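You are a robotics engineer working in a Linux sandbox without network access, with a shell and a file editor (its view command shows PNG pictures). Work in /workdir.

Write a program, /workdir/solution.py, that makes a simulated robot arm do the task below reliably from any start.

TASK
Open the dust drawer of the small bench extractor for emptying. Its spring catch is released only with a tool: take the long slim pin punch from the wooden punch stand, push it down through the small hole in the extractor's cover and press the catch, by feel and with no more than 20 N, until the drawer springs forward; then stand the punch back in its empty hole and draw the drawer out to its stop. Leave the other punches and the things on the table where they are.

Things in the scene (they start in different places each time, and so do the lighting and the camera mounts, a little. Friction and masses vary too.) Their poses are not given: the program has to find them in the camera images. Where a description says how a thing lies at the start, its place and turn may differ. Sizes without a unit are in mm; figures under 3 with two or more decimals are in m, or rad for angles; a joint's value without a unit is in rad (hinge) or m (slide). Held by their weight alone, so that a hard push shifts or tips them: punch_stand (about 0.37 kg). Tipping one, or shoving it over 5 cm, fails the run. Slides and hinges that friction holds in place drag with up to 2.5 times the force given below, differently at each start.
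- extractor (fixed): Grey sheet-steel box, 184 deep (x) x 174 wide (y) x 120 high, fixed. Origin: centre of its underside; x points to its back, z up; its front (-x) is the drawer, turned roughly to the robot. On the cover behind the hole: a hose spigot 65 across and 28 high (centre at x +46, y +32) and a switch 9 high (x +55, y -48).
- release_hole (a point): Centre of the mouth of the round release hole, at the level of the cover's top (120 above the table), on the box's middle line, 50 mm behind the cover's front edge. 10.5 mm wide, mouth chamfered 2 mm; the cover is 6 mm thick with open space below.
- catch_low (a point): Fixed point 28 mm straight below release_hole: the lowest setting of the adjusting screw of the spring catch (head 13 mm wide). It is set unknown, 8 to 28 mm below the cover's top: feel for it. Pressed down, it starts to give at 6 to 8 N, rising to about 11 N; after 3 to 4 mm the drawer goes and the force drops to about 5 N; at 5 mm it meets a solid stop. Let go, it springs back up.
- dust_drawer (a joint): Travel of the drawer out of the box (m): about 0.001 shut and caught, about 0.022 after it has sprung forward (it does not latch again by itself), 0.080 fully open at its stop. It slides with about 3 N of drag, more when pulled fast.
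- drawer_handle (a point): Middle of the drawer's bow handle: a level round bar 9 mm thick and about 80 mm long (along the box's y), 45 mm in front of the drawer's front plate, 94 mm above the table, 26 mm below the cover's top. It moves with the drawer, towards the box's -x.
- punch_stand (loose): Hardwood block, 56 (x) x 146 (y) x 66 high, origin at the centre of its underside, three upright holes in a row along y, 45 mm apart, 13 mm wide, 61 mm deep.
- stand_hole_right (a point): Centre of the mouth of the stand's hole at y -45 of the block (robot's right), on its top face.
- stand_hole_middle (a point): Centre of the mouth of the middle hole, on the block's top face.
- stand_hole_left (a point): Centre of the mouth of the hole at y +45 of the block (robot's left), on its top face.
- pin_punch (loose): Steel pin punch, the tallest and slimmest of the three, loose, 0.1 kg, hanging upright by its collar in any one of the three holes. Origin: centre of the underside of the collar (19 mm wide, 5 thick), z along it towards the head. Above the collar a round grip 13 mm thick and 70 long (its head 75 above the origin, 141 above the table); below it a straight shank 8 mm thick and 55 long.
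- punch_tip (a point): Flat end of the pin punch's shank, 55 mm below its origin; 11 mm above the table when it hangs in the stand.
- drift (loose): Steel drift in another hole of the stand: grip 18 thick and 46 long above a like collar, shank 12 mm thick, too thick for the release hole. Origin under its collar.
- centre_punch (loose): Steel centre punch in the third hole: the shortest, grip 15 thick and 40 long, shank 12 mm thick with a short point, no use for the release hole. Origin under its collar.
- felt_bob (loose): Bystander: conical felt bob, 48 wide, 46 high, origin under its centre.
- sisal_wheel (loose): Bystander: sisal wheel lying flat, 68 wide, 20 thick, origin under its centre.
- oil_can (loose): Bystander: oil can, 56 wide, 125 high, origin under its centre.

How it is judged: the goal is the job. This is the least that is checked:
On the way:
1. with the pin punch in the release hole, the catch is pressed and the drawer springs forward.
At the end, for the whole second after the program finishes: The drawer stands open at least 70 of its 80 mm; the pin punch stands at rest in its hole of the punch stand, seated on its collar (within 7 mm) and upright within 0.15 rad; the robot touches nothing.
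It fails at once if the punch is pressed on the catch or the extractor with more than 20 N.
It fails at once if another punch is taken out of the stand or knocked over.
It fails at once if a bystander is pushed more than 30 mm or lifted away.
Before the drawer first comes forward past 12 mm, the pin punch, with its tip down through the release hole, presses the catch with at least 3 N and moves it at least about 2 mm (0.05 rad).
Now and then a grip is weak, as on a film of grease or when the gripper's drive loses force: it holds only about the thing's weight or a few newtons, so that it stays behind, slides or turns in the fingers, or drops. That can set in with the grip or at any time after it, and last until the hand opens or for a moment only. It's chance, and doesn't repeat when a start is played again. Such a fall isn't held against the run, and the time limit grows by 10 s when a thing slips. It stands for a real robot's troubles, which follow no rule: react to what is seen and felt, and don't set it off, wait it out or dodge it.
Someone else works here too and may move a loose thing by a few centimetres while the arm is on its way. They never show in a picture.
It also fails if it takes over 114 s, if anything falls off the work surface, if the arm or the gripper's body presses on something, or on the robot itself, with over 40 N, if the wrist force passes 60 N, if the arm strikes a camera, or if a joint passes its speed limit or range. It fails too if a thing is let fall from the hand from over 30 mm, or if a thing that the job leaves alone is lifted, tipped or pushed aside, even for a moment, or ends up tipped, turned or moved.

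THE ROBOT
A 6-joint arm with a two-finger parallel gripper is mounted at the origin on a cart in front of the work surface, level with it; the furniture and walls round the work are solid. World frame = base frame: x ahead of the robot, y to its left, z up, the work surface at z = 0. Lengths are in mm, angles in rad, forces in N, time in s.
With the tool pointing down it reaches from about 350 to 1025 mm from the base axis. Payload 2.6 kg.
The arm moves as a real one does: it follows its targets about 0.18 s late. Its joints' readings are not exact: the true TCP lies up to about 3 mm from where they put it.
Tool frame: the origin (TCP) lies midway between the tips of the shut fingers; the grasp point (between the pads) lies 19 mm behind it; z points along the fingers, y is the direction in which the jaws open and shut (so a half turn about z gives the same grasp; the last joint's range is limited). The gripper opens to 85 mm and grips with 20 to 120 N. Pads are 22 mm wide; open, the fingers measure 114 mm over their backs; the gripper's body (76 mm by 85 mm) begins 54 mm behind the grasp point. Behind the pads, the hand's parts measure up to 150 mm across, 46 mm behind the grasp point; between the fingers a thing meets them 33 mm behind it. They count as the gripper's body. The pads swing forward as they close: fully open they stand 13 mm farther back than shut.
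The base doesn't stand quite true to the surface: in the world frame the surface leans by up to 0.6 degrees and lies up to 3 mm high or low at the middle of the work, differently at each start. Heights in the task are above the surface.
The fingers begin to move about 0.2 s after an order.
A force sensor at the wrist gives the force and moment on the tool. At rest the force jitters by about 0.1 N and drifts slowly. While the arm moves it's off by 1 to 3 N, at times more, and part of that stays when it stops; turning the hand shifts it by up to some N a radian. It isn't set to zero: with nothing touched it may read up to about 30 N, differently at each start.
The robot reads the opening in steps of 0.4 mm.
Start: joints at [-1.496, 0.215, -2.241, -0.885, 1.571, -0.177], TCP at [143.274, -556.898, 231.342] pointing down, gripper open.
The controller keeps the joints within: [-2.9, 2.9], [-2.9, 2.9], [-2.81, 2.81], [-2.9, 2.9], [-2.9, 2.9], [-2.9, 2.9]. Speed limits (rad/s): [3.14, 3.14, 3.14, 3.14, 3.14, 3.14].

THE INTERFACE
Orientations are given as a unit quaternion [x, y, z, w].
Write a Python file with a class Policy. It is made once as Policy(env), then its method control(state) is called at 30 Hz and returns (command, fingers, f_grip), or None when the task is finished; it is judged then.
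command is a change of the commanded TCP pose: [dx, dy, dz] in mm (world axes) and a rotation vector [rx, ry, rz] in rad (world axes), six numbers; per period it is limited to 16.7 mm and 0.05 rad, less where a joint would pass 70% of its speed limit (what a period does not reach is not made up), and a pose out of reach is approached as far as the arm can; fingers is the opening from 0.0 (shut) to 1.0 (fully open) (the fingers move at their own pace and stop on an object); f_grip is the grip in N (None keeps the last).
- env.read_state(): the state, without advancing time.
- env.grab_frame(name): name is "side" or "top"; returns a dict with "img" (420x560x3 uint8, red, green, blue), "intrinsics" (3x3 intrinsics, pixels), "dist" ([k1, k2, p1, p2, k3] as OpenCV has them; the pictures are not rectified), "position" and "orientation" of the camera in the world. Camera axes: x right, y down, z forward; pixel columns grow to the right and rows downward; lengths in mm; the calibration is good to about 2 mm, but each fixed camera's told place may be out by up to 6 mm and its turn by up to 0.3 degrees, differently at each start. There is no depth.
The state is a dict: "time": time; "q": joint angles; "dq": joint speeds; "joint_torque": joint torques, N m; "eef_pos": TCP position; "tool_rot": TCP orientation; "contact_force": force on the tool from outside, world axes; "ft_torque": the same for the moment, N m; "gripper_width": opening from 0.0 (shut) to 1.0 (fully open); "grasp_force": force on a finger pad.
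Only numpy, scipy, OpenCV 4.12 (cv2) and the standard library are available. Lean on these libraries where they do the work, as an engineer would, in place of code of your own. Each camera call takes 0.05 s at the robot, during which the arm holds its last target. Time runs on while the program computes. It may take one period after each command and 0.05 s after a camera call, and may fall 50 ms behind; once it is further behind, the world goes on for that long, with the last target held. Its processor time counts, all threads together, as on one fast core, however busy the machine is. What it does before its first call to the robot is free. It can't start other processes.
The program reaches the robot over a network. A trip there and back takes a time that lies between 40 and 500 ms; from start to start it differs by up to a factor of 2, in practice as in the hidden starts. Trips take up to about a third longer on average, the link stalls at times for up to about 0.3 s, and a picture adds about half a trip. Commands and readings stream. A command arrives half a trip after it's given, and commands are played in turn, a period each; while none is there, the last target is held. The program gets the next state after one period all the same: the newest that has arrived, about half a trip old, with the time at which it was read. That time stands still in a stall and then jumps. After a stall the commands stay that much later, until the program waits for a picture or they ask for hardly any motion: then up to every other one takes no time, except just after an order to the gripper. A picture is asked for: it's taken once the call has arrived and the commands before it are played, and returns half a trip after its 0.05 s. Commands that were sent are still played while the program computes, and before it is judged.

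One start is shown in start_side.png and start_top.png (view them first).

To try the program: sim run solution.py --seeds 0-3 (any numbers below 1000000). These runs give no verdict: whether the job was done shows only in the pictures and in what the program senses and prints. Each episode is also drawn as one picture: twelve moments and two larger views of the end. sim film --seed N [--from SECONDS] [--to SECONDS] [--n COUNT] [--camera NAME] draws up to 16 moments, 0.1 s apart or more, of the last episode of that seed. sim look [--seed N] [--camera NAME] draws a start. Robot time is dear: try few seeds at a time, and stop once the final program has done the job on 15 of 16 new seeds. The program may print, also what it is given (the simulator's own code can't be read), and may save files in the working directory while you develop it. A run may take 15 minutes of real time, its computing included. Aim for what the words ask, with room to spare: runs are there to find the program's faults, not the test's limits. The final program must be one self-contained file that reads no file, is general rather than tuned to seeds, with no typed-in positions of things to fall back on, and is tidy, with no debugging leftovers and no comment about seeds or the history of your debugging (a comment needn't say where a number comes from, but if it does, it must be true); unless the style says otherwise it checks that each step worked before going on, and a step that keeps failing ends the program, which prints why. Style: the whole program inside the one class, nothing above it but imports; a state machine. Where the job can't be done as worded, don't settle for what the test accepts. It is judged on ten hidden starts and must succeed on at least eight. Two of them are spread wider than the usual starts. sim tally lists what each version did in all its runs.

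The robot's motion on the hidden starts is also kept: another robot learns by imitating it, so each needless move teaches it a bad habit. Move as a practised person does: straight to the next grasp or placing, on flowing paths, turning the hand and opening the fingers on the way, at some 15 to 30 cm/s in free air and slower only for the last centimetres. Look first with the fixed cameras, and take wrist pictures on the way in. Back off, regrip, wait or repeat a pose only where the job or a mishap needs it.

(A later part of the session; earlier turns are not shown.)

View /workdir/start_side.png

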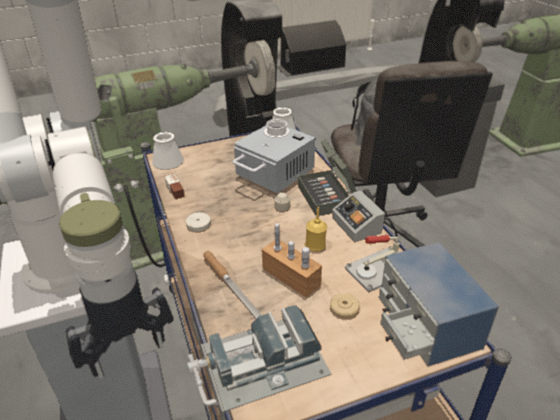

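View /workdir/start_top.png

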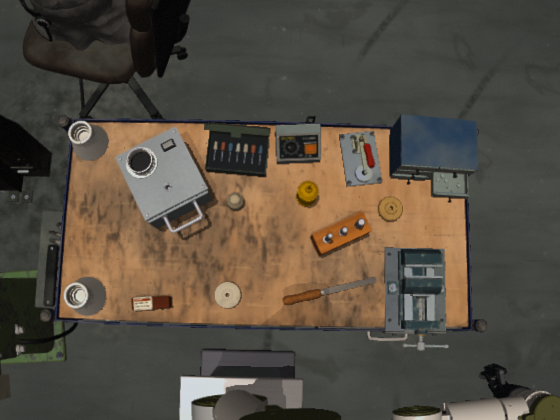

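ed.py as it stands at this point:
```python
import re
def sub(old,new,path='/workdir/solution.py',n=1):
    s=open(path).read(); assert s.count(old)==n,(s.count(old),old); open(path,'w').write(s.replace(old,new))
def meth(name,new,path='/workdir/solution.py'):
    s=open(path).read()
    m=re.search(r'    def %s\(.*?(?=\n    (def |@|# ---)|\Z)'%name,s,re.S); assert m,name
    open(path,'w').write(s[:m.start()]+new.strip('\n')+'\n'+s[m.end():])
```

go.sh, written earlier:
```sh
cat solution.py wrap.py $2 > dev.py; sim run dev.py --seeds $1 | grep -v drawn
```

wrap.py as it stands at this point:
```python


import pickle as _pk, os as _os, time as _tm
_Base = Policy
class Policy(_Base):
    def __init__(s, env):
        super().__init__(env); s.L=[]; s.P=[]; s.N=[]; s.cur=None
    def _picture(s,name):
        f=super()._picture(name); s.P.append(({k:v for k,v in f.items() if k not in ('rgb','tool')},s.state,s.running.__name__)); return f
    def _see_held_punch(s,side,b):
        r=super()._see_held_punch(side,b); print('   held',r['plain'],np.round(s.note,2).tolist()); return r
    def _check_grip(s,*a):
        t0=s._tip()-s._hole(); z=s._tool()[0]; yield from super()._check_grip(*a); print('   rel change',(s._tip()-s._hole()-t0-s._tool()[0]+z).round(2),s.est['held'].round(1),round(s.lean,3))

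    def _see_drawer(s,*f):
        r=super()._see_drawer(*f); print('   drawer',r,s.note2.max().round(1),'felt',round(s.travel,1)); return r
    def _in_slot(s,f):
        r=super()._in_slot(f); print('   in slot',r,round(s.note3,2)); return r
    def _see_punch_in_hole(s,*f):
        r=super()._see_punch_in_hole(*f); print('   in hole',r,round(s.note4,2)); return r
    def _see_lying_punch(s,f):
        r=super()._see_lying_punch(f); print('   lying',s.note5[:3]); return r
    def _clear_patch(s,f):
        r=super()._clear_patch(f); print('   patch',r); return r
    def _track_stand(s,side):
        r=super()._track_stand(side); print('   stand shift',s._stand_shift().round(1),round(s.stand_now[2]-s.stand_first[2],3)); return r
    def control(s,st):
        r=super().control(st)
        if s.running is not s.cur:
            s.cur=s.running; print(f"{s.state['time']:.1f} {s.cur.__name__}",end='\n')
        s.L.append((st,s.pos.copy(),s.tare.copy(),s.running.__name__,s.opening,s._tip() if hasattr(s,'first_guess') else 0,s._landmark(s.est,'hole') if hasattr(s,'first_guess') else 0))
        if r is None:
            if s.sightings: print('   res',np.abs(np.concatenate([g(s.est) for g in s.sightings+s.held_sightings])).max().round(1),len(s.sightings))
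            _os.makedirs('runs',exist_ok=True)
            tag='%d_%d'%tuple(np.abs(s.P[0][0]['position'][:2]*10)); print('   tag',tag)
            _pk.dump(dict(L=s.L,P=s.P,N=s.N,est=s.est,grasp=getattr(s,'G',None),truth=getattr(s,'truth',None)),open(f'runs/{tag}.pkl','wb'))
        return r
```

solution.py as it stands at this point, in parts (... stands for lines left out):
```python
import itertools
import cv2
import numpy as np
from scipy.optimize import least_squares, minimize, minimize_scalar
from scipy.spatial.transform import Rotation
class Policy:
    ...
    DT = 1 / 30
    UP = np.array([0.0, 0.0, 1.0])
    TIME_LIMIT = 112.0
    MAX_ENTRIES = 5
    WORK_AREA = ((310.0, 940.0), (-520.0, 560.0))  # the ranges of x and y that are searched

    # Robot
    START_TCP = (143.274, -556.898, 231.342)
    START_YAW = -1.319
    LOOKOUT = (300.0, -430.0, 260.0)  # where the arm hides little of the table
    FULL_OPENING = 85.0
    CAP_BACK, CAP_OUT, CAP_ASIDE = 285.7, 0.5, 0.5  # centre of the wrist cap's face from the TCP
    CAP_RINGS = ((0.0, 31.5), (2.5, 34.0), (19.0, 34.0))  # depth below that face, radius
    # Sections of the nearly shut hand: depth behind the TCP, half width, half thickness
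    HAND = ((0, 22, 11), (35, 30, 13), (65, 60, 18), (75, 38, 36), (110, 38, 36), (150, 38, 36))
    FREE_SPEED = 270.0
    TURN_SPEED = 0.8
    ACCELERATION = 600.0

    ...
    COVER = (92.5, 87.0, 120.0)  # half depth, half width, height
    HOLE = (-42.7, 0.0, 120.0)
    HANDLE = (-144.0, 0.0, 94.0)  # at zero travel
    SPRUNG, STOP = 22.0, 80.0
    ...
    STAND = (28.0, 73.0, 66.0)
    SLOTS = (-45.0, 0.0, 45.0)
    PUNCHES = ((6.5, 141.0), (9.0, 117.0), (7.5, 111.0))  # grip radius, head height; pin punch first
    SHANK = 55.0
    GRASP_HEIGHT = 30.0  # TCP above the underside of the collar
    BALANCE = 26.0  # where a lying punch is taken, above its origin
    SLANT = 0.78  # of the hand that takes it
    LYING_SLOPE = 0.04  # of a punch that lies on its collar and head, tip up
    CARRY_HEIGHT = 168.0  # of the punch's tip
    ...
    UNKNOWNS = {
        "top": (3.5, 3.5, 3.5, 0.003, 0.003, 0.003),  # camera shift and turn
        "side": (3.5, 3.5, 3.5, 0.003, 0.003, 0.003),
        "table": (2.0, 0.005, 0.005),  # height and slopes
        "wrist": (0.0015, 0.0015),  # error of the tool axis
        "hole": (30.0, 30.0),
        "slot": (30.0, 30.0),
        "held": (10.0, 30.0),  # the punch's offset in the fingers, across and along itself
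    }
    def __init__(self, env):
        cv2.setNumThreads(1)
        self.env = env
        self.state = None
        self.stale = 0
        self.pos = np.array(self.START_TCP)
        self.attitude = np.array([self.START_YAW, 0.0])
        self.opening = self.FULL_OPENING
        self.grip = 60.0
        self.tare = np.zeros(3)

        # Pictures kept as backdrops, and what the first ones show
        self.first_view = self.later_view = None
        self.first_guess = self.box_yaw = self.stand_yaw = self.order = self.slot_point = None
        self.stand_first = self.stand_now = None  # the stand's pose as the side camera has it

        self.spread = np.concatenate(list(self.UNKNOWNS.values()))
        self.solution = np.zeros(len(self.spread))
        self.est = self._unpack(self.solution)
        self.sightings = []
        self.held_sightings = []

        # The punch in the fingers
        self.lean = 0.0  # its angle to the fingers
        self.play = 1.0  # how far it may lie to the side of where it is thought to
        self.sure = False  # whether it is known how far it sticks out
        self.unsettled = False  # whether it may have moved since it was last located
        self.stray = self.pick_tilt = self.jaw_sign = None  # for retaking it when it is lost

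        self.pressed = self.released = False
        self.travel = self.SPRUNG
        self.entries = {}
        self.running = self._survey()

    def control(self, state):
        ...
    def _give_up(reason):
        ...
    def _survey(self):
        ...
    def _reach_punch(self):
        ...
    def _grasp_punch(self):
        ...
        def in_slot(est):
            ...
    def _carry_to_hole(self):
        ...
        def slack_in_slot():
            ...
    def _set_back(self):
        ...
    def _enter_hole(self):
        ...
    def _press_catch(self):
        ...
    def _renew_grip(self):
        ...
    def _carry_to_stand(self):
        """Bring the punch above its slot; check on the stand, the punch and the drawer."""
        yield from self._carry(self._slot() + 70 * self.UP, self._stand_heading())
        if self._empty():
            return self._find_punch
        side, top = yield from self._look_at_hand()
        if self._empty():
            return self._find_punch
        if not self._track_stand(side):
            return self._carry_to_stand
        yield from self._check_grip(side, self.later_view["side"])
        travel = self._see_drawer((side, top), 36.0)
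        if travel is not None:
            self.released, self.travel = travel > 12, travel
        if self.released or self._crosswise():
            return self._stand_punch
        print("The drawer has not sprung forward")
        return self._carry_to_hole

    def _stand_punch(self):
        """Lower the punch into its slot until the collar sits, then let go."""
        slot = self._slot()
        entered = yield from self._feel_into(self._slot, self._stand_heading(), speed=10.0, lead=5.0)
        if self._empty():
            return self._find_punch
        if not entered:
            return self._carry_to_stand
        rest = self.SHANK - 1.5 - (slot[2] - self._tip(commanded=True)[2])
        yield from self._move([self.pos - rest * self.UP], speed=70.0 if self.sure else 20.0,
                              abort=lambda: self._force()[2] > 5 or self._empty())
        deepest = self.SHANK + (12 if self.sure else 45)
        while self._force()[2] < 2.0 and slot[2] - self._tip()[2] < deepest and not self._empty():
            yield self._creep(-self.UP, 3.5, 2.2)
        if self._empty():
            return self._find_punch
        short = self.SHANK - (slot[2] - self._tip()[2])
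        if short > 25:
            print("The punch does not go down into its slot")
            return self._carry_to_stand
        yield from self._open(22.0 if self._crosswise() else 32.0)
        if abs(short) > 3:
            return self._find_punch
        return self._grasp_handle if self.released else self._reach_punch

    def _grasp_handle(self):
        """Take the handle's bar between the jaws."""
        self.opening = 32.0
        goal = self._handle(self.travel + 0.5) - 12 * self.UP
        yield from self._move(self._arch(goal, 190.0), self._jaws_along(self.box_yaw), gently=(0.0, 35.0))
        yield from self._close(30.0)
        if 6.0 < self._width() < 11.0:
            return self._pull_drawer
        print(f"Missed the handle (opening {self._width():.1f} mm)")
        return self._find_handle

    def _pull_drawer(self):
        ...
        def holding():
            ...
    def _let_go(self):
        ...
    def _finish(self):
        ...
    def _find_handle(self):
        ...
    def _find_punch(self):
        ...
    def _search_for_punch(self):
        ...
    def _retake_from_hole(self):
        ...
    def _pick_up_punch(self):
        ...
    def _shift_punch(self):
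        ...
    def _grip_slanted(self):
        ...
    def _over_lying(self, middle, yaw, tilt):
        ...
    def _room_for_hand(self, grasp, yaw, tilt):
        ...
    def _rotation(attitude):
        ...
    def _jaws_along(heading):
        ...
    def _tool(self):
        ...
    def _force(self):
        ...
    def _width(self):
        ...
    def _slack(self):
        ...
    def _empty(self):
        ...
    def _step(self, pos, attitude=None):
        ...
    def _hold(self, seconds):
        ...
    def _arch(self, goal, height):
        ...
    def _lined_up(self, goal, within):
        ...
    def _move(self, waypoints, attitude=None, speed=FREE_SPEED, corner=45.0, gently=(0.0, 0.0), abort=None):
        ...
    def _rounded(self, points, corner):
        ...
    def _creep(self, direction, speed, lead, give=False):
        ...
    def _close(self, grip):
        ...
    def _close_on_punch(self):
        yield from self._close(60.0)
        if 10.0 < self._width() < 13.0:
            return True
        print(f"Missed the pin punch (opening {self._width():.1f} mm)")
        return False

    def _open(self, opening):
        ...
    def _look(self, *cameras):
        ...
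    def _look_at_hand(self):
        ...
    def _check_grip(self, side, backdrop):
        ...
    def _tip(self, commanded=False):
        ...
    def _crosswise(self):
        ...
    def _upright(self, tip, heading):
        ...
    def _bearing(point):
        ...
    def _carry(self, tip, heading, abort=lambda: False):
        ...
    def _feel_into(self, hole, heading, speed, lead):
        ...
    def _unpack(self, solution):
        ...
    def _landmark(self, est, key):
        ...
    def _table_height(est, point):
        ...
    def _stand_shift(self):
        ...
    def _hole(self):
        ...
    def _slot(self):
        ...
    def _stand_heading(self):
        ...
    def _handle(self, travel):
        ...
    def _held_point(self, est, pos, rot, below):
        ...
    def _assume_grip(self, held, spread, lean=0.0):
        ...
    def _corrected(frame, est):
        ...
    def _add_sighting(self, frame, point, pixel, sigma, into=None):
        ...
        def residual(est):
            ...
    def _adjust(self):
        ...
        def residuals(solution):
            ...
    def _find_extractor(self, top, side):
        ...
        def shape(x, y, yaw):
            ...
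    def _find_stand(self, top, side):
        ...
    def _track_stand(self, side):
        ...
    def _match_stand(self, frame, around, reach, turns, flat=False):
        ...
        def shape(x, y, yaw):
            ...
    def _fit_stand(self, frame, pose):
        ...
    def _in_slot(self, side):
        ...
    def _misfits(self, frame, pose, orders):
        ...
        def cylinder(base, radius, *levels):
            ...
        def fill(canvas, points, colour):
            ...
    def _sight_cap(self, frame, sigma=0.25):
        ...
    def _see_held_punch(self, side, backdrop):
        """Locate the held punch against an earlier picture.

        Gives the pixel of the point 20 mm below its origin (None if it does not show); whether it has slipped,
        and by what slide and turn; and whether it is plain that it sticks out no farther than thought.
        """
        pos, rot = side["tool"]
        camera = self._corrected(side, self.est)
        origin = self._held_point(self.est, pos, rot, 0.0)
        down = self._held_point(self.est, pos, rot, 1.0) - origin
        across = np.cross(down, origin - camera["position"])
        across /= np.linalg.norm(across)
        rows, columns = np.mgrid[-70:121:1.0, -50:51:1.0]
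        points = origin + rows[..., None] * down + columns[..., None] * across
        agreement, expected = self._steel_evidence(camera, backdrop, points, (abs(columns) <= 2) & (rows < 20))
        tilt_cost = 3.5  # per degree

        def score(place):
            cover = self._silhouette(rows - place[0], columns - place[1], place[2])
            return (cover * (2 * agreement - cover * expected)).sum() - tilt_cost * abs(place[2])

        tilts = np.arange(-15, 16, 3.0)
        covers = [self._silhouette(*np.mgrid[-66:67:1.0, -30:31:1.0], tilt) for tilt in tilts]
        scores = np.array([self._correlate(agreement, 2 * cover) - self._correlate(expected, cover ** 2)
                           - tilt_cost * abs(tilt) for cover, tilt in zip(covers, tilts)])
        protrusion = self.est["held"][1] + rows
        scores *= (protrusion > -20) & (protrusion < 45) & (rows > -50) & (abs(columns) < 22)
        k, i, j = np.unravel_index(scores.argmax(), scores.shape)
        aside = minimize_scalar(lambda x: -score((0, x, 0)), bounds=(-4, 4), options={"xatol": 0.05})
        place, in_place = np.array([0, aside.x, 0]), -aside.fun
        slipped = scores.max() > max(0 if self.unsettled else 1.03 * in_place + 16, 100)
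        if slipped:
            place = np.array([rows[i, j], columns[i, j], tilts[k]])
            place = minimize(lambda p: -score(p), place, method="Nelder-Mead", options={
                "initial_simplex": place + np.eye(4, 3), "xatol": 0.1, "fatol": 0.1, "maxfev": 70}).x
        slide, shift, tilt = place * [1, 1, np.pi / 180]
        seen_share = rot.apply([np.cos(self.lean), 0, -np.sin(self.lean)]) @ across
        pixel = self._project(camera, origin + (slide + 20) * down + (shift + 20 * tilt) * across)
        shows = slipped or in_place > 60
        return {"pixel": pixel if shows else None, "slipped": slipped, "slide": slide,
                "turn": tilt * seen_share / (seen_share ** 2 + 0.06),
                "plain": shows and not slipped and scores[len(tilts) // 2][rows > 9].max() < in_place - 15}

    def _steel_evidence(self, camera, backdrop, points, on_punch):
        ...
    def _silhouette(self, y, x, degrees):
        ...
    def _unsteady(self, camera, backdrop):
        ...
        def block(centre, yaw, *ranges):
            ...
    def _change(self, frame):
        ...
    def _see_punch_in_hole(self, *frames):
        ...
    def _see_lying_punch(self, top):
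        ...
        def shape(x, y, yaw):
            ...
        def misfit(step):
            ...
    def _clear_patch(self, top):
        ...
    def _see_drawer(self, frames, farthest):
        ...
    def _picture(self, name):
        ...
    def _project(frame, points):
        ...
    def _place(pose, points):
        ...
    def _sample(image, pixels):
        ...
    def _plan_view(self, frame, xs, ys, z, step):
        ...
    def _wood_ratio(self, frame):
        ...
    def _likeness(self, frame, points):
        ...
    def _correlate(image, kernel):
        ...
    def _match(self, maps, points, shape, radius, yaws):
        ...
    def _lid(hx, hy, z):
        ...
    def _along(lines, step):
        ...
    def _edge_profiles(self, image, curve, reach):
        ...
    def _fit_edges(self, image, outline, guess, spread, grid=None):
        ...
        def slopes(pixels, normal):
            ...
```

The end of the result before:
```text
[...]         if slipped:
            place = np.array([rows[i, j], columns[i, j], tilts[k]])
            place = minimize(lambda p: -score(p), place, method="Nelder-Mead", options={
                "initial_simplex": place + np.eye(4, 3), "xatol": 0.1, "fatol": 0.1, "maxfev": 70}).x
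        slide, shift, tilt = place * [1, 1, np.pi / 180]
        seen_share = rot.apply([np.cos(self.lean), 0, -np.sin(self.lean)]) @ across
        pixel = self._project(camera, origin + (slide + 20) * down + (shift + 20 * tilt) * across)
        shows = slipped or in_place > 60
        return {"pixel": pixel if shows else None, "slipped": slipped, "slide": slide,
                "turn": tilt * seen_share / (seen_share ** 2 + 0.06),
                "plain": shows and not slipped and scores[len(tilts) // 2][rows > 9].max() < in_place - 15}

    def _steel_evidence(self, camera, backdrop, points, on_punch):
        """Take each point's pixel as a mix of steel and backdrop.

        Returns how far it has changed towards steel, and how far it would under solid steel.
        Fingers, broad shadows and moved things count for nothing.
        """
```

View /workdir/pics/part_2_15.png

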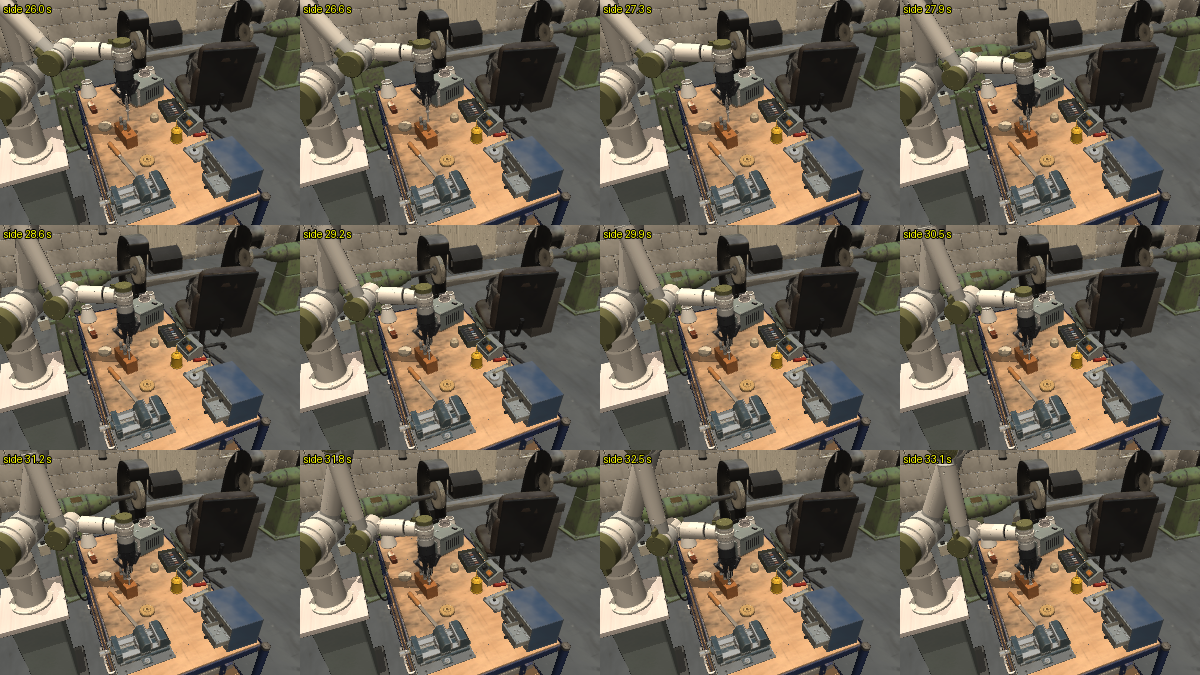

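```bash
cd /workdir && cp solution.py v_before_seat.py.txt && cat > e.py <<'EOF'
from ed import *
meth('_stand_punch','''
    def _stand_punch(self):
        """Lower the punch into its slot until the collar sits, then let go."""
        slot = self._slot()
        entered = yield from self._feel_into(self._slot, self._stand_heading(), speed=10.0, lead=5.0)
        if self._empty():
            return self._find_punch
        if not entered:
            return self._carry_to_stand
        self.grip = self.LIGHT_GRIP  # should the collar land early, the punch slides in the fingers
        if self.sure:
            rest = self.SHANK - 1.5 - (slot[2] - self._tip(commanded=True)[2])
            yield from self._move([self.pos - rest * self.UP], speed=70.0,
                                  abort=lambda: self._force()[2] > 5 or self._empty())
        speed, lead, beyond = (3.5, 2.2, 12.0) if self.sure else (13.0, 6.0, 45.0)
        while self._force()[2] < 2.0 and slot[2] - self._tip()[2] < self.SHANK + beyond and not self._empty():
            yield self._creep(-self.UP, speed, lead)
        if self._empty():
            return self._find_punch
        short = self.SHANK - (slot[2] - self._tip()[2])
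        if short > 25:
            print("The punch does not go down into its slot")
            self.grip = self.FIRM_GRIP
            return self._carry_to_stand
        yield from self._open(22.0 if self._crosswise() else 32.0)
        if abs(short) > 3:
            return self._find_punch
        return self._grasp_handle if self.released else self._reach_punch
''')
sub("    FULL_OPENING = 85.0\n","    FULL_OPENING = 85.0\n    LIGHT_GRIP, HANDLE_GRIP, FIRM_GRIP = 20.0, 30.0, 60.0\n")
sub("self.grip = 60.0","self.grip = self.FIRM_GRIP")
sub("self._close(60.0)","self._close(self.FIRM_GRIP)")
sub("self._close(30.0)","self._close(self.HANDLE_GRIP)")
sub("        slipped = scores.max() > max(0 if self.unsettled else 1.03 * in_place + 16, 100)\n",
"        margin = 1.03 + 0.003 * abs(rows[i, j])\n        slipped = scores.max() > max(0 if self.unsettled else margin * in_place + 16, 100)\n")
EOF
python3 e.py && sed -i "s/            tag='%d_%d'/            print('   peak',max(np.linalg.norm(l[0]['contact_force']-l[2]) for l in s.L if l[3] not in ('_survey','_reach_punch')).round(1),{n:max(np.linalg.norm(l[0]['contact_force']-l[2]) for l in s.L if l[3]==n).round(1).item() for n in ('_enter_hole','_press_catch','_stand_punch','_pull_drawer') if any(l[3]==n for l in s.L)})\n            tag='%d_%d'/" wrap.py && sh go.sh 15; sed -n 1000,1270p solution.py
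```

```text
seed 15: ran (40.96 s, 0.19 s of it while the program computed)
  peaks (forces smoothed over 0.04 s; joint_speed as a share of its limit): {'wrist_N': 42.42, 'joint_speed': 0.3}
  printed:
    0.7 _reach_punch
       stand shift [0. 0. 0.] 0.0
    4.6 _grasp_punch
    6.3 _carry_to_hole
       held True [0.0, 516.37, 528.38, 3.0, -1.0, 0.0]
       rel change [-0.5   0.12 -0.04] [-0.8 -0.1] 0.0
    11.6 _enter_hole
    15.1 _press_catch
    18.1 _carry_to_stand
       stand shift [-1.3 -0.1  0. ] -0.007
       held False [0.0, 181.45, 198.33, -7.0, 0.0, 0.0]
       rel change [0.11 0.   0.01] [-0.8 -0.1] 0.0
       drawer 21.0 85.9 felt 22.0
    22.5 _stand_punch
    30.7 _grasp_handle
    34.8 _pull_drawer
    38.0 _let_go
    39.2 _finish
    Done: the punch is back in its slot and the drawer is out at its stop
       res 2.3 11
       peak 43.0 {'_enter_hole': 1.8, '_press_catch': 12.3, '_stand_punch': 43.0, '_pull_drawer': 16.7}
       tag 3305_839
1 run
    def _steel_evidence(self, camera, backdrop, points, on_punch):
        """Take each point's pixel as a mix of steel and backdrop.

        Returns how far it has changed towards steel, and how far it would under solid steel.
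        Fingers, broad shadows and moved things count for nothing.
        """
        pos, rot = camera["tool"]
        pixels = self._project(camera, points)
        now, before = self._sample(camera["rgb"], pixels), self._sample(backdrop["rgb"], pixels)
        before *= np.median((now + 1) / (before + 1))
        clear = (points - pos) @ rot.apply(self.UP) > 9
        steel = np.median(now[clear & on_punch], 0)
        changed = np.uint8(abs(now - before).sum(2) > 0.15 * before.sum(2) + 10)
        broad = cv2.dilate(cv2.morphologyEx(changed, cv2.MORPH_OPEN, np.ones((5, 29))), np.ones((9, 9)))
        clear &= (broad == 0) & (self._sample(self._unsteady(camera, backdrop), pixels) == 0)
        contrast = ((steel - before) ** 2).sum(2)
        weight = clear / (contrast + 45.0 ** 2)
        return weight * np.clip(((now - before) * (steel - before)).sum(2), 0, 1.2 * contrast), weight * contrast

    def _silhouette(self, y, x, degrees):
        """The blurred outline of grip, collar and shank, with the punch's origin at zero and y towards its tip."""
        c, s = np.cos(np.radians(degrees)), np.sin(np.radians(degrees))
        along, off = y * c + x * s, abs(x * c - y * s)
        outside = np.minimum(np.maximum(off - np.where(along < 0, 6.5, 4.0), along - self.SHANK - 2),
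                             6 * (np.hypot(off / 10, (along + 2.5) / 7) - 1))
        return 0.5 - 0.5 * np.tanh(outside / 2.6)

    def _unsteady(self, camera, backdrop):
        """A mask of what may have moved since the backdrop was taken: the hand, the stand's punches, the drawer."""
        def block(centre, yaw, *ranges):
            return self._place((*centre[:2], yaw), list(itertools.product(*ranges)))

        hand = backdrop["tool"][0]
        blocks = [block(hand, 0.0, (-60, 60), (-60, 60), (hand[2] - 5, hand[2] + 300)),
                  block(hand, 0.0, (-10, 10), (-10, 10), (hand[2] - 100, hand[2]))]
        if np.linalg.norm(self._stand_shift()) > 4:
            blocks += [block(pose, pose[2], (-14, 14), (-60, 60), (60, 122))
                       for pose in (self.stand_first, self.stand_now)]
        if self.pressed:
            blocks += [block(self._handle(0.0), self.box_yaw, (-32, 50), (-46, 46), (86, 102)),
                       block(self._handle(0.0), self.box_yaw, (18, 52), (-87, 87), (0, 118))]
        mask = np.zeros(camera["rgb"].shape[:2], np.uint8)
        for corners in blocks:
            cv2.fillConvexPoly(mask, cv2.convexHull(np.int32(np.rint(self._project(camera, corners)))), 1)
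        return mask

    def _change(self, frame):
        """How much each pixel differs from the first picture, from 0 to 1."""
        now, before = frame["rgb"], self.first_view[frame["name"]]["rgb"]
        exposure = np.median(now[::4, ::4].sum(2) / (before[::4, ::4].sum(2) + 1))
        return np.clip((np.linalg.norm(now - before * exposure, axis=2) - 8) / 30, 0, 1)

    def _see_punch_in_hole(self, *frames):
        """The axis of a punch that stands in the release hole and how far it sticks out, or None."""
        slopes = np.mgrid[-0.66:0.67:0.02, -0.66:0.67:0.02, 1:2].reshape(3, -1).T
        axes = slopes / np.linalg.norm(slopes, axis=1, keepdims=True)
        lengths = np.arange(22.0, 128.0, 3.0)
        points = self._hole() + lengths[:, None] * axes[:, None]
        ridge = 0
        for frame in frames:
            pixels, change = self._project(self._corrected(frame, self.est), points), self._change(frame)
            normal = (pixels[:, -1:] - pixels[:, :1]) @ [[0, -1], [1, 0]]
            normal *= 5.5 / (np.linalg.norm(normal, axis=2, keepdims=True) + 1e-6)
            for k, weight in ((-1, -1), (-0.25, 1), (0.25, 1), (1, -1)):
                ridge = ridge + weight * self._sample(change, pixels + k * normal) / (2 * len(frames))
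        score = np.cumsum(ridge - 0.42, 1) * (lengths > 72)
        i, j = np.unravel_index(score.argmax(), score.shape)
        return (axes[i], lengths[j] - 3) if score[i, j] > 2.5 else None

    def _see_lying_punch(self, top):
        """The point to grasp on a punch that lies on the table or the cover, and the yaw towards its tip; or None."""
        camera = self._corrected(top, self.est)
        # On wood, steel shows as a rise in blue over red that a shadow does not give.
        before = self.first_view["top"]["rgb"]
        wood = before[..., 0] > 1.5 * before[..., 2]
        greyer = [rgb[..., 2] / (rgb[..., 0] + 10) for rgb in (top["rgb"], before)]
        evidence = np.where(wood, np.clip((greyer[0] - greyer[1] - 0.05) / 0.3, 0, 1), self._change(top))
        evidence *= 1 - self._unsteady(camera, top)
        camera["rgb"] = np.float32(evidence)

        def shape(x, y, yaw):
            x = x - self.BALANCE
            outside = np.maximum(abs(y) - np.where(x > 0, 4.0, np.where(x > -5, 9.5, 6.5)), abs(x + 10) - 65)
            body, surround = np.clip(0.5 - outside / 3, 0, 1), (outside > 2) & (outside < 12)
            return [body / body.sum() - surround / surround.sum()]

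        plan, points = self._plan_view(camera, *self.WORK_AREA, 8.0, 3.5)
        pose = self._match([plan], points, shape, 95.0, np.radians(np.arange(0, 360, 6)))
        level = self._table_height(self.est, pose) + 8.0
        ray = np.append(pose[:2], 8.0) - camera["position"]
        on_cover = camera["position"] + ray * (level + self.COVER[2] - camera["position"][2]) / ray[2]
        local = self._place((0, 0, -self.box_yaw), on_cover - self._hole()) + self.HOLE
        if (abs(local[:2]) < self.COVER[:2]).all():
            pose[:2], level = on_cover[:2], on_cover[2]
        x, y = np.mgrid[-70:102:1.5, -20:21:1.5]
        kernel = shape(x, y, 0.0)[0]
        grid = np.dstack([x, y, np.full(x.shape, level)])

        def misfit(step):
            pixels = self._project(camera, self._place(pose + step * [1, 1, 0.02], grid))
            return -(self._sample(camera["rgb"], pixels) * kernel).sum()

        fits = []
        for _ in range(2):
            fit = minimize(misfit, np.zeros(3), method="Nelder-Mead",
                           options={"initial_simplex": 3 * np.eye(4, 3), "xatol": 0.1})
            fits.append((fit.fun, pose + fit.x * [1, 1, 0.02]))
            pose = np.append(self._place(pose, [2 * self.BALANCE - 20, 0, 0])[:2], pose[2] + np.pi)
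        score, pose = min(fits, key=lambda fit: fit[0])
        return (np.append(pose[:2], level), pose[2]) if -score > 0.35 else None

    def _clear_patch(self, top):
        """The barest place on the table for a lying punch and a slanted hand, as (grasp point, yaw)."""
        rgb, points = self._plan_view(self._corrected(top, self.est), (300, 760), (-360, 440), 0.0, 8.0)
        tint = np.log((rgb[..., :1] + 8) / (rgb[..., 1:] + 8))
        bare = (abs(tint - np.median(tint, (0, 1))) < [0.09, 0.22]).all(2)
        x, y = np.mgrid[-15:16, -15:16] * 8.0
        options = []
        for yaw in (-2.2, -1.6, 1.6, 2.2):
            along, aside = x * np.cos(yaw) + y * np.sin(yaw), abs(y * np.cos(yaw) - x * np.sin(yaw))
            kernel = ((abs(along) < 100) & (aside < 60)) + 4.0 * ((abs(along - 15) < 80) & (aside < 30))
            score = self._correlate(bare, kernel / kernel.sum())[14::2, ::2]
            places = points[14::2, ::2].reshape(-1, 3) + 8 * self.UP
            options += [(value, point, yaw) for value, point in zip(score.flat, places)]
        options.sort(key=lambda option: -option[0])
        _, point, yaw = next((o for o in options[:300] if self._room_for_hand(*o[1:], self.SLANT)), options[0])
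        return point + self._table_height(self.est, point) * self.UP, yaw

    def _see_drawer(self, frames, farthest):
        """The drawer's travel, from the handle's bar as a short, thin, pale ridge; None if unclear."""
        travels = np.arange(-5.0, farthest)
        shut = self._handle(0.0)
        out = self._handle(1.0) - shut
        spots = np.arange(-72, 73, 4.0)
        lines = shut + travels[:, None, None] * out + spots[:, None] * np.cross(out, self.UP)
        score = np.zeros(len(travels))
        for frame in frames:
            pixels = self._project(self._corrected(frame, self.est), lines)
            normal = (pixels[0, -1] - pixels[0, 0]) @ [[0, -1], [1, 0]]
            normal *= 3.2 / np.linalg.norm(normal)
            steel = frame["rgb"] @ np.float32([-0.8, 0, 1.2])
            middle, left, right = (self._sample(steel, pixels + k * normal) for k in (0, -1, 1))
            ridge = np.maximum(np.minimum(middle - left, middle - right), 0)
            score += np.maximum(np.median(ridge[:, abs(spots) < 30], 1) - ridge[:, abs(spots) > 54].mean(1), 0)
        return travels[score.argmax()] if score.max() > 30 else None

    # ------------------------------------------------------------------ image tools

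    def _picture(self, name):
        frame = dict(self.env.grab_frame(name), name=name)
        self.state = self.env.read_state()
        frame["tool"], frame["base_turn"] = self._tool(), self.state["q"][0]
        frame["rgb"] = frame["img"].astype(np.float32)
        frame["rot"] = Rotation.from_quat(frame["orientation"]).as_matrix()
        return frame

    @staticmethod
    def _project(frame, points):
        local = (np.asarray(points, float) - frame["position"]) @ frame["rot"]
        xy = local[..., :2] / local[..., 2:]
        r2 = (xy * xy).sum(-1, keepdims=True)
        (k1, k2, _, _, k3), matrix = frame["dist"], frame["intrinsics"]
        return xy * (1 + r2 * (k1 + r2 * (k2 + r2 * k3))) * matrix.diagonal()[:2] + matrix[:2, 2]

    @staticmethod
    def _place(pose, points):
        """Points of a thing standing at pose (x, y, yaw), in the world."""
        c, s = np.cos(pose[2]), np.sin(pose[2])
        return np.asarray(points, float) @ [[c, s, 0], [-s, c, 0], [0, 0, 1]] + [pose[0], pose[1], 0]

    @staticmethod
    def _sample(image, pixels):
        return cv2.remap(image, pixels.astype(np.float32), None, cv2.INTER_LINEAR, borderMode=cv2.BORDER_REPLICATE)

    def _plan_view(self, frame, xs, ys, z, step):
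        """The picture laid out on a level plane, and that plane's grid of points."""
        x, y = np.meshgrid(np.arange(*xs, step), np.arange(*ys, step), indexing="ij")
        points = np.dstack([x, y, np.full(x.shape, z)])
        return self._sample(frame["rgb"], self._project(frame, points)), points

    def _wood_ratio(self, frame):
        """Red over green of the table top."""
        rgb, _ = self._plan_view(frame, (400, 700), (-300, 300), 0.0, 12.0)
        return np.percentile((rgb[..., 0] + 1) / (rgb[..., 1] + 1), 55)

    def _likeness(self, frame, points):
        """An image that is highest where the colour is that of the given points."""
        colour = np.median(self._sample(frame["rgb"], self._project(frame, points)[None])[0], 0)
        difference = frame["rgb"] - colour
        return -np.sqrt(np.einsum("ijk,ijk->ij", difference, difference))

    @staticmethod
    def _correlate(image, kernel):
        return cv2.filter2D(np.float32(image), -1, np.float32(kernel), borderType=cv2.BORDER_CONSTANT)

    def _match(self, maps, points, shape, radius, yaws):
        """The pose at which the kernels shape(x, y, yaw) answer most to the plan-view maps."""
        step = points[1, 0, 0] - points[0, 0, 0]
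        n = int(radius / step)
        x, y = np.mgrid[-n:n + 1, -n:n + 1] * step
        answers = []
        for yaw in yaws:
            kernels = shape(x * np.cos(yaw) + y * np.sin(yaw), y * np.cos(yaw) - x * np.sin(yaw), yaw)
            answers.append(sum(map(self._correlate, maps, kernels)))
        k, i, j = np.unravel_index(np.argmax(answers), np.shape(answers))
        return np.append(points[i, j, :2], yaws[k])

    @staticmethod
    def _lid(hx, hy, z):
        """The back, right, front and left edges of a box's top."""
        corners = np.array([[hx, hy, z], [hx, -hy, z], [-hx, -hy, z], [-hx, hy, z]])
        return list(zip(corners, np.roll(corners, -1, 0)))

    @staticmethod
    def _along(lines, step):
        """Points along the lines, each paired with a point just ahead of it."""
        pairs = []
        for start, end in lines:
            length = np.linalg.norm(end - start)
            s = np.linspace(6, length - 6, int(length / step))[:, None] / length
            pairs.append([start + (s + ahead) * (end - start) for ahead in (0, 1 / length)])
        return np.concatenate(pairs, 1)

    def _edge_profiles(self, image, curve, reach):
        """How steeply the image falls outward across a curve, every quarter pixel within reach."""
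        pixels, along = curve[0], curve[1] - curve[0]
        along /= np.linalg.norm(along, axis=1, keepdims=True)
        normal = along @ [[0, -1], [1, 0]]
        offsets = np.arange(-reach - 0.5, reach + 0.51, 0.25)
        lines = pixels[:, None] + offsets[:, None] * normal[:, None]
        profile = sum(self._sample(image, lines + k * along[:, None]) for k in (-0.8, 0, 0.8))
        inside = ((pixels > 3) & (pixels < np.subtract(image.shape[::-1], 4))).all(1)
        return pixels, normal, offsets[2:-2], np.maximum(profile[:, :-4] - profile[:, 4:], 0) * inside[:, None]

    def _fit_edges(self, image, outline, guess, spread, grid=None):
        """Fit outline(x) to the edge of a bright region; returns x and the share of the outline found.

        An optional grid of steps from the guess is searched first.
        """
        x, spread = np.array(guess, float), np.array(spread, float)

        def slopes(pixels, normal):
            return np.stack([((outline(x + 0.01 * step)[0] - pixels) * normal).sum(1) / 0.01
                             for step in np.diag(spread)], 1)

        if grid is not None:
            steps = np.stack(np.meshgrid(*grid), -1).reshape(-1, len(grid))
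            pixels, normal, offsets, fall = self._edge_profiles(image, outline(x), 13)
            fall = fall / (fall + 0.5 * np.median(fall.max(1)) + 1e-3)
            index = ((steps / spread) @ slopes(pixels, normal).T - offsets[0]) * 4 + 0.5
            x += steps[fall[np.arange(len(fall)), np.clip(index.astype(int), 0, len(offsets) - 1)].sum(1).argmax()]
        for reach in (2.5, 2.0, 2.0):
            pixels, normal, offsets, fall = self._edge_profiles(image, outline(x), reach)
            nearest = offsets[(fall * np.exp(-2 * (offsets / reach) ** 2)).argmax(1), None]
            peak = offsets[(fall * (abs(offsets - nearest) < 0.6)).argmax(1), None]
            strength = (fall * (abs(offsets - nearest) < 0.6)).max(1)
            mass = np.maximum(fall - 0.5 * strength[:, None], 0) * (abs(offsets - peak) < 1.3)
            found = mass @ offsets / (mass.sum(1) + 1e-9)
            trust = np.clip(strength / (0.5 * np.percentile(strength, 70) + 1e-6), 0, 1) ** 2
            slope, step = slopes(pixels, normal), np.zeros(len(x))
            for scale in (1.0, 0.6, 0.4):
                weight = 4 * trust / (1 + ((found - slope @ step) / scale) ** 2)
                step = np.linalg.solve(slope.T @ (slope * weight[:, None]) + np.eye(len(x)),
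                                       slope.T @ (weight * found) - (x - guess) / spread)
            x += step * spread
        return x, np.mean(trust * (abs(found - slope @ step) < 0.6))
```

```bash
cd /workdir && python3 pl.py 3305_839 22 32; cat pl.py; python3 - <<'EOF'
import pickle,numpy as np
d=pickle.load(open('runs/3305_839.pkl','rb'))
for l in d['L']:
    st=l[0]
    if 27.5<st['time']<31.2 and round(st['time']*30)%3==0: print(round(st['time'],2),l[3],(l[1]).round(1),(st['eef_pos']).round(1),(st['contact_force']-l[2]).round(1),round(st['grasp_force'],1),round(st['gripper_width']*85,1),np.round(l[5],1))
EOF
```

View /workdir/a.png

```text
from lib import *
import sys
d=pickle.load(open(f'runs/{sys.argv[1]}.pkl','rb')); L=d['L']; a,b=map(float,sys.argv[2:4])
L=[l for l in L if a<l[0]['time']<b and np.ndim(l[5])]
g=lambda k:np.array([l[0][k] for l in L]); t=g('time'); P=g('eef_pos'); C=np.array([l[1] for l in L]); T=np.array([l[2] for l in L]); tip=np.array([l[5]-l[6] for l in L])
cv2.imwrite('a.png',plot([('F',t,g('contact_force')-T),('M',t,g('ft_torque')-g('ft_torque')[0]),('tip-hole z',t,np.clip(tip[:,2],-60,45)),('tip-hole xy',t,np.clip(tip[:,:2],-6,6)),('P-C',t,np.clip(P-C,-6,6)),('speed',t,np.r_[0,np.linalg.norm(np.diff(C,axis=0),axis=1)*30]),('w',t,np.c_[g('gripper_width')*85,g('grasp_force')])],H=210))
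27.69 _stand_punch [ 445.3 -134.8  117.7] [ 445.3 -134.8  123.7] [-0.1  0.2 -0.1] 58.4 11.3 [ 445.2 -134.    38.8]
27.69 _stand_punch [ 445.3 -134.8  117.7] [ 445.3 -134.8  123.7] [-0.1  0.2 -0.1] 58.4 11.3 [ 445.2 -134.    38.8]
27.69 _stand_punch [ 445.3 -134.8  117.7] [ 445.3 -134.8  123.7] [-0.1  0.2 -0.1] 58.4 11.3 [ 445.2 -134.    38.8]
27.69 _stand_punch [ 445.3 -134.8  117.7] [ 445.3 -134.8  123.7] [-0.1  0.2 -0.1] 58.4 11.3 [ 445.2 -134.    38.8]
27.8 _stand_punch [ 445.3 -134.8  117.3] [ 445.3 -134.8  122.5] [-0.1  0.2  0.1] 58.4 11.3 [ 445.2 -134.    37.7]
27.99 _stand_punch [ 445.3 -134.8  114.7] [ 445.3 -134.8  120.3] [-0.1 -0.  -0. ] 58.4 11.3 [ 445.2 -134.    35.4]
28.1 _stand_punch [ 445.3 -134.8  113.8] [ 445.4 -134.8  119.2] [-0.2  0.1 -0.3] 58.4 11.3 [ 445.2 -134.1   34.3]
28.19 _stand_punch [ 445.3 -134.8  112.5] [ 445.3 -134.8  118.2] [-0.1  0.1 -0.2] 58.4 11.3 [ 445.1 -134.    33.3]
28.49 _stand_punch [ 445.3 -134.8  108.8] [ 445.4 -134.8  114.7] [ 0.3 -0.2 -0.1] 58.4 11.3 [ 445.2 -134.    29.8]
28.51 _stand_punch [ 445.3 -134.8  108.4] [ 445.4 -134.8  114.4] [ 0.2 -0.  -0. ] 58.4 11.3 [ 445.2 -134.    29.5]
28.51 _stand_punch [ 445.3 -134.8  108.4] [ 445.4 -134.8  114.4] [ 0.2 -0.  -0. ] 58.4 11.3 [ 445.2 -134.    29.5]
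28.89 _stand_punch [ 445.3 -134.8  104.1] [ 445.4 -134.8  109.6] [ 0.  -0.1 -0.2] 58.4 11.3 [ 445.2 -134.    24.7]
28.9 _stand_punch [ 445.3 -134.8  103.7] [ 445.3 -134.8  109.5] [-0.   0.1 -0.3] 58.4 11.3 [ 445.2 -134.    24.6]
29.1 _stand_punch [ 445.3 -134.8  101.1] [ 445.3 -134.8  107.1] [-0.4 -0.3 -0.1] 58.4 11.3 [ 445.1 -134.    22.2]
29.4 _stand_punch [ 445.3 -134.8   97.6] [ 445.3 -134.8  103.6] [-0.2 -0.1 -0.2] 58.4 11.3 [ 445.2 -134.1   18.7]
29.49 _stand_punch [ 445.3 -134.8   96.7] [ 445.3 -134.8  102.3] [ 0.1 -0.4  0.1] 58.4 11.3 [ 445.2 -134.    17.4]
29.7 _stand_punch [ 445.3 -134.8   94.1] [ 445.3 -134.8   99.8] [-0.  -0.2 -0.2] 58.4 11.3 [ 445.2 -134.    14.9]
29.99 _stand_punch [ 445.3 -134.8   90.5] [ 445.4 -134.8   96.4] [-0.   0.2  0. ] 58.4 11.3 [ 445.2 -134.    11.5]
30.19 _stand_punch [ 445.3 -134.8   88.8] [ 446.  -135.2   94.6] [-1.5  0.7  8.7] 59.3 11.3 [ 446.1 -134.6    9.7]
30.49 _stand_punch [ 445.3 -134.8   88.8] [ 448.4 -136.5   94.4] [-9.7  4.9 36.1] 62.3 11.3 [ 449.3 -136.3    9.5]
30.51 _stand_punch [ 445.3 -134.8   88.8] [ 448.5 -136.5   94.4] [-9.1  4.7 36.3] 62.4 11.3 [ 449.5 -136.4    9.5]
30.71 _grasp_handle [ 445.3 -134.8   89.2] [ 445.9 -135.4   89.7] [-2.4  0.1 -2.6] 0.0 21.0 [ 446.  -134.7    4.8]
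31.1 _grasp_handle [ 445.3 -134.8  143.1] [ 445.4 -134.9   88.9] [0.4 0.1 0.8] 0.0 31.9 [ 445.4 -134.2    4.1]
31.19 _grasp_handle [ 445.3 -134.7  149.5] [ 444.6 -134.4   88. ] [0.4 0.2 1. ] 0.0 31.9 [ 444.2 -133.5    3.1]
```

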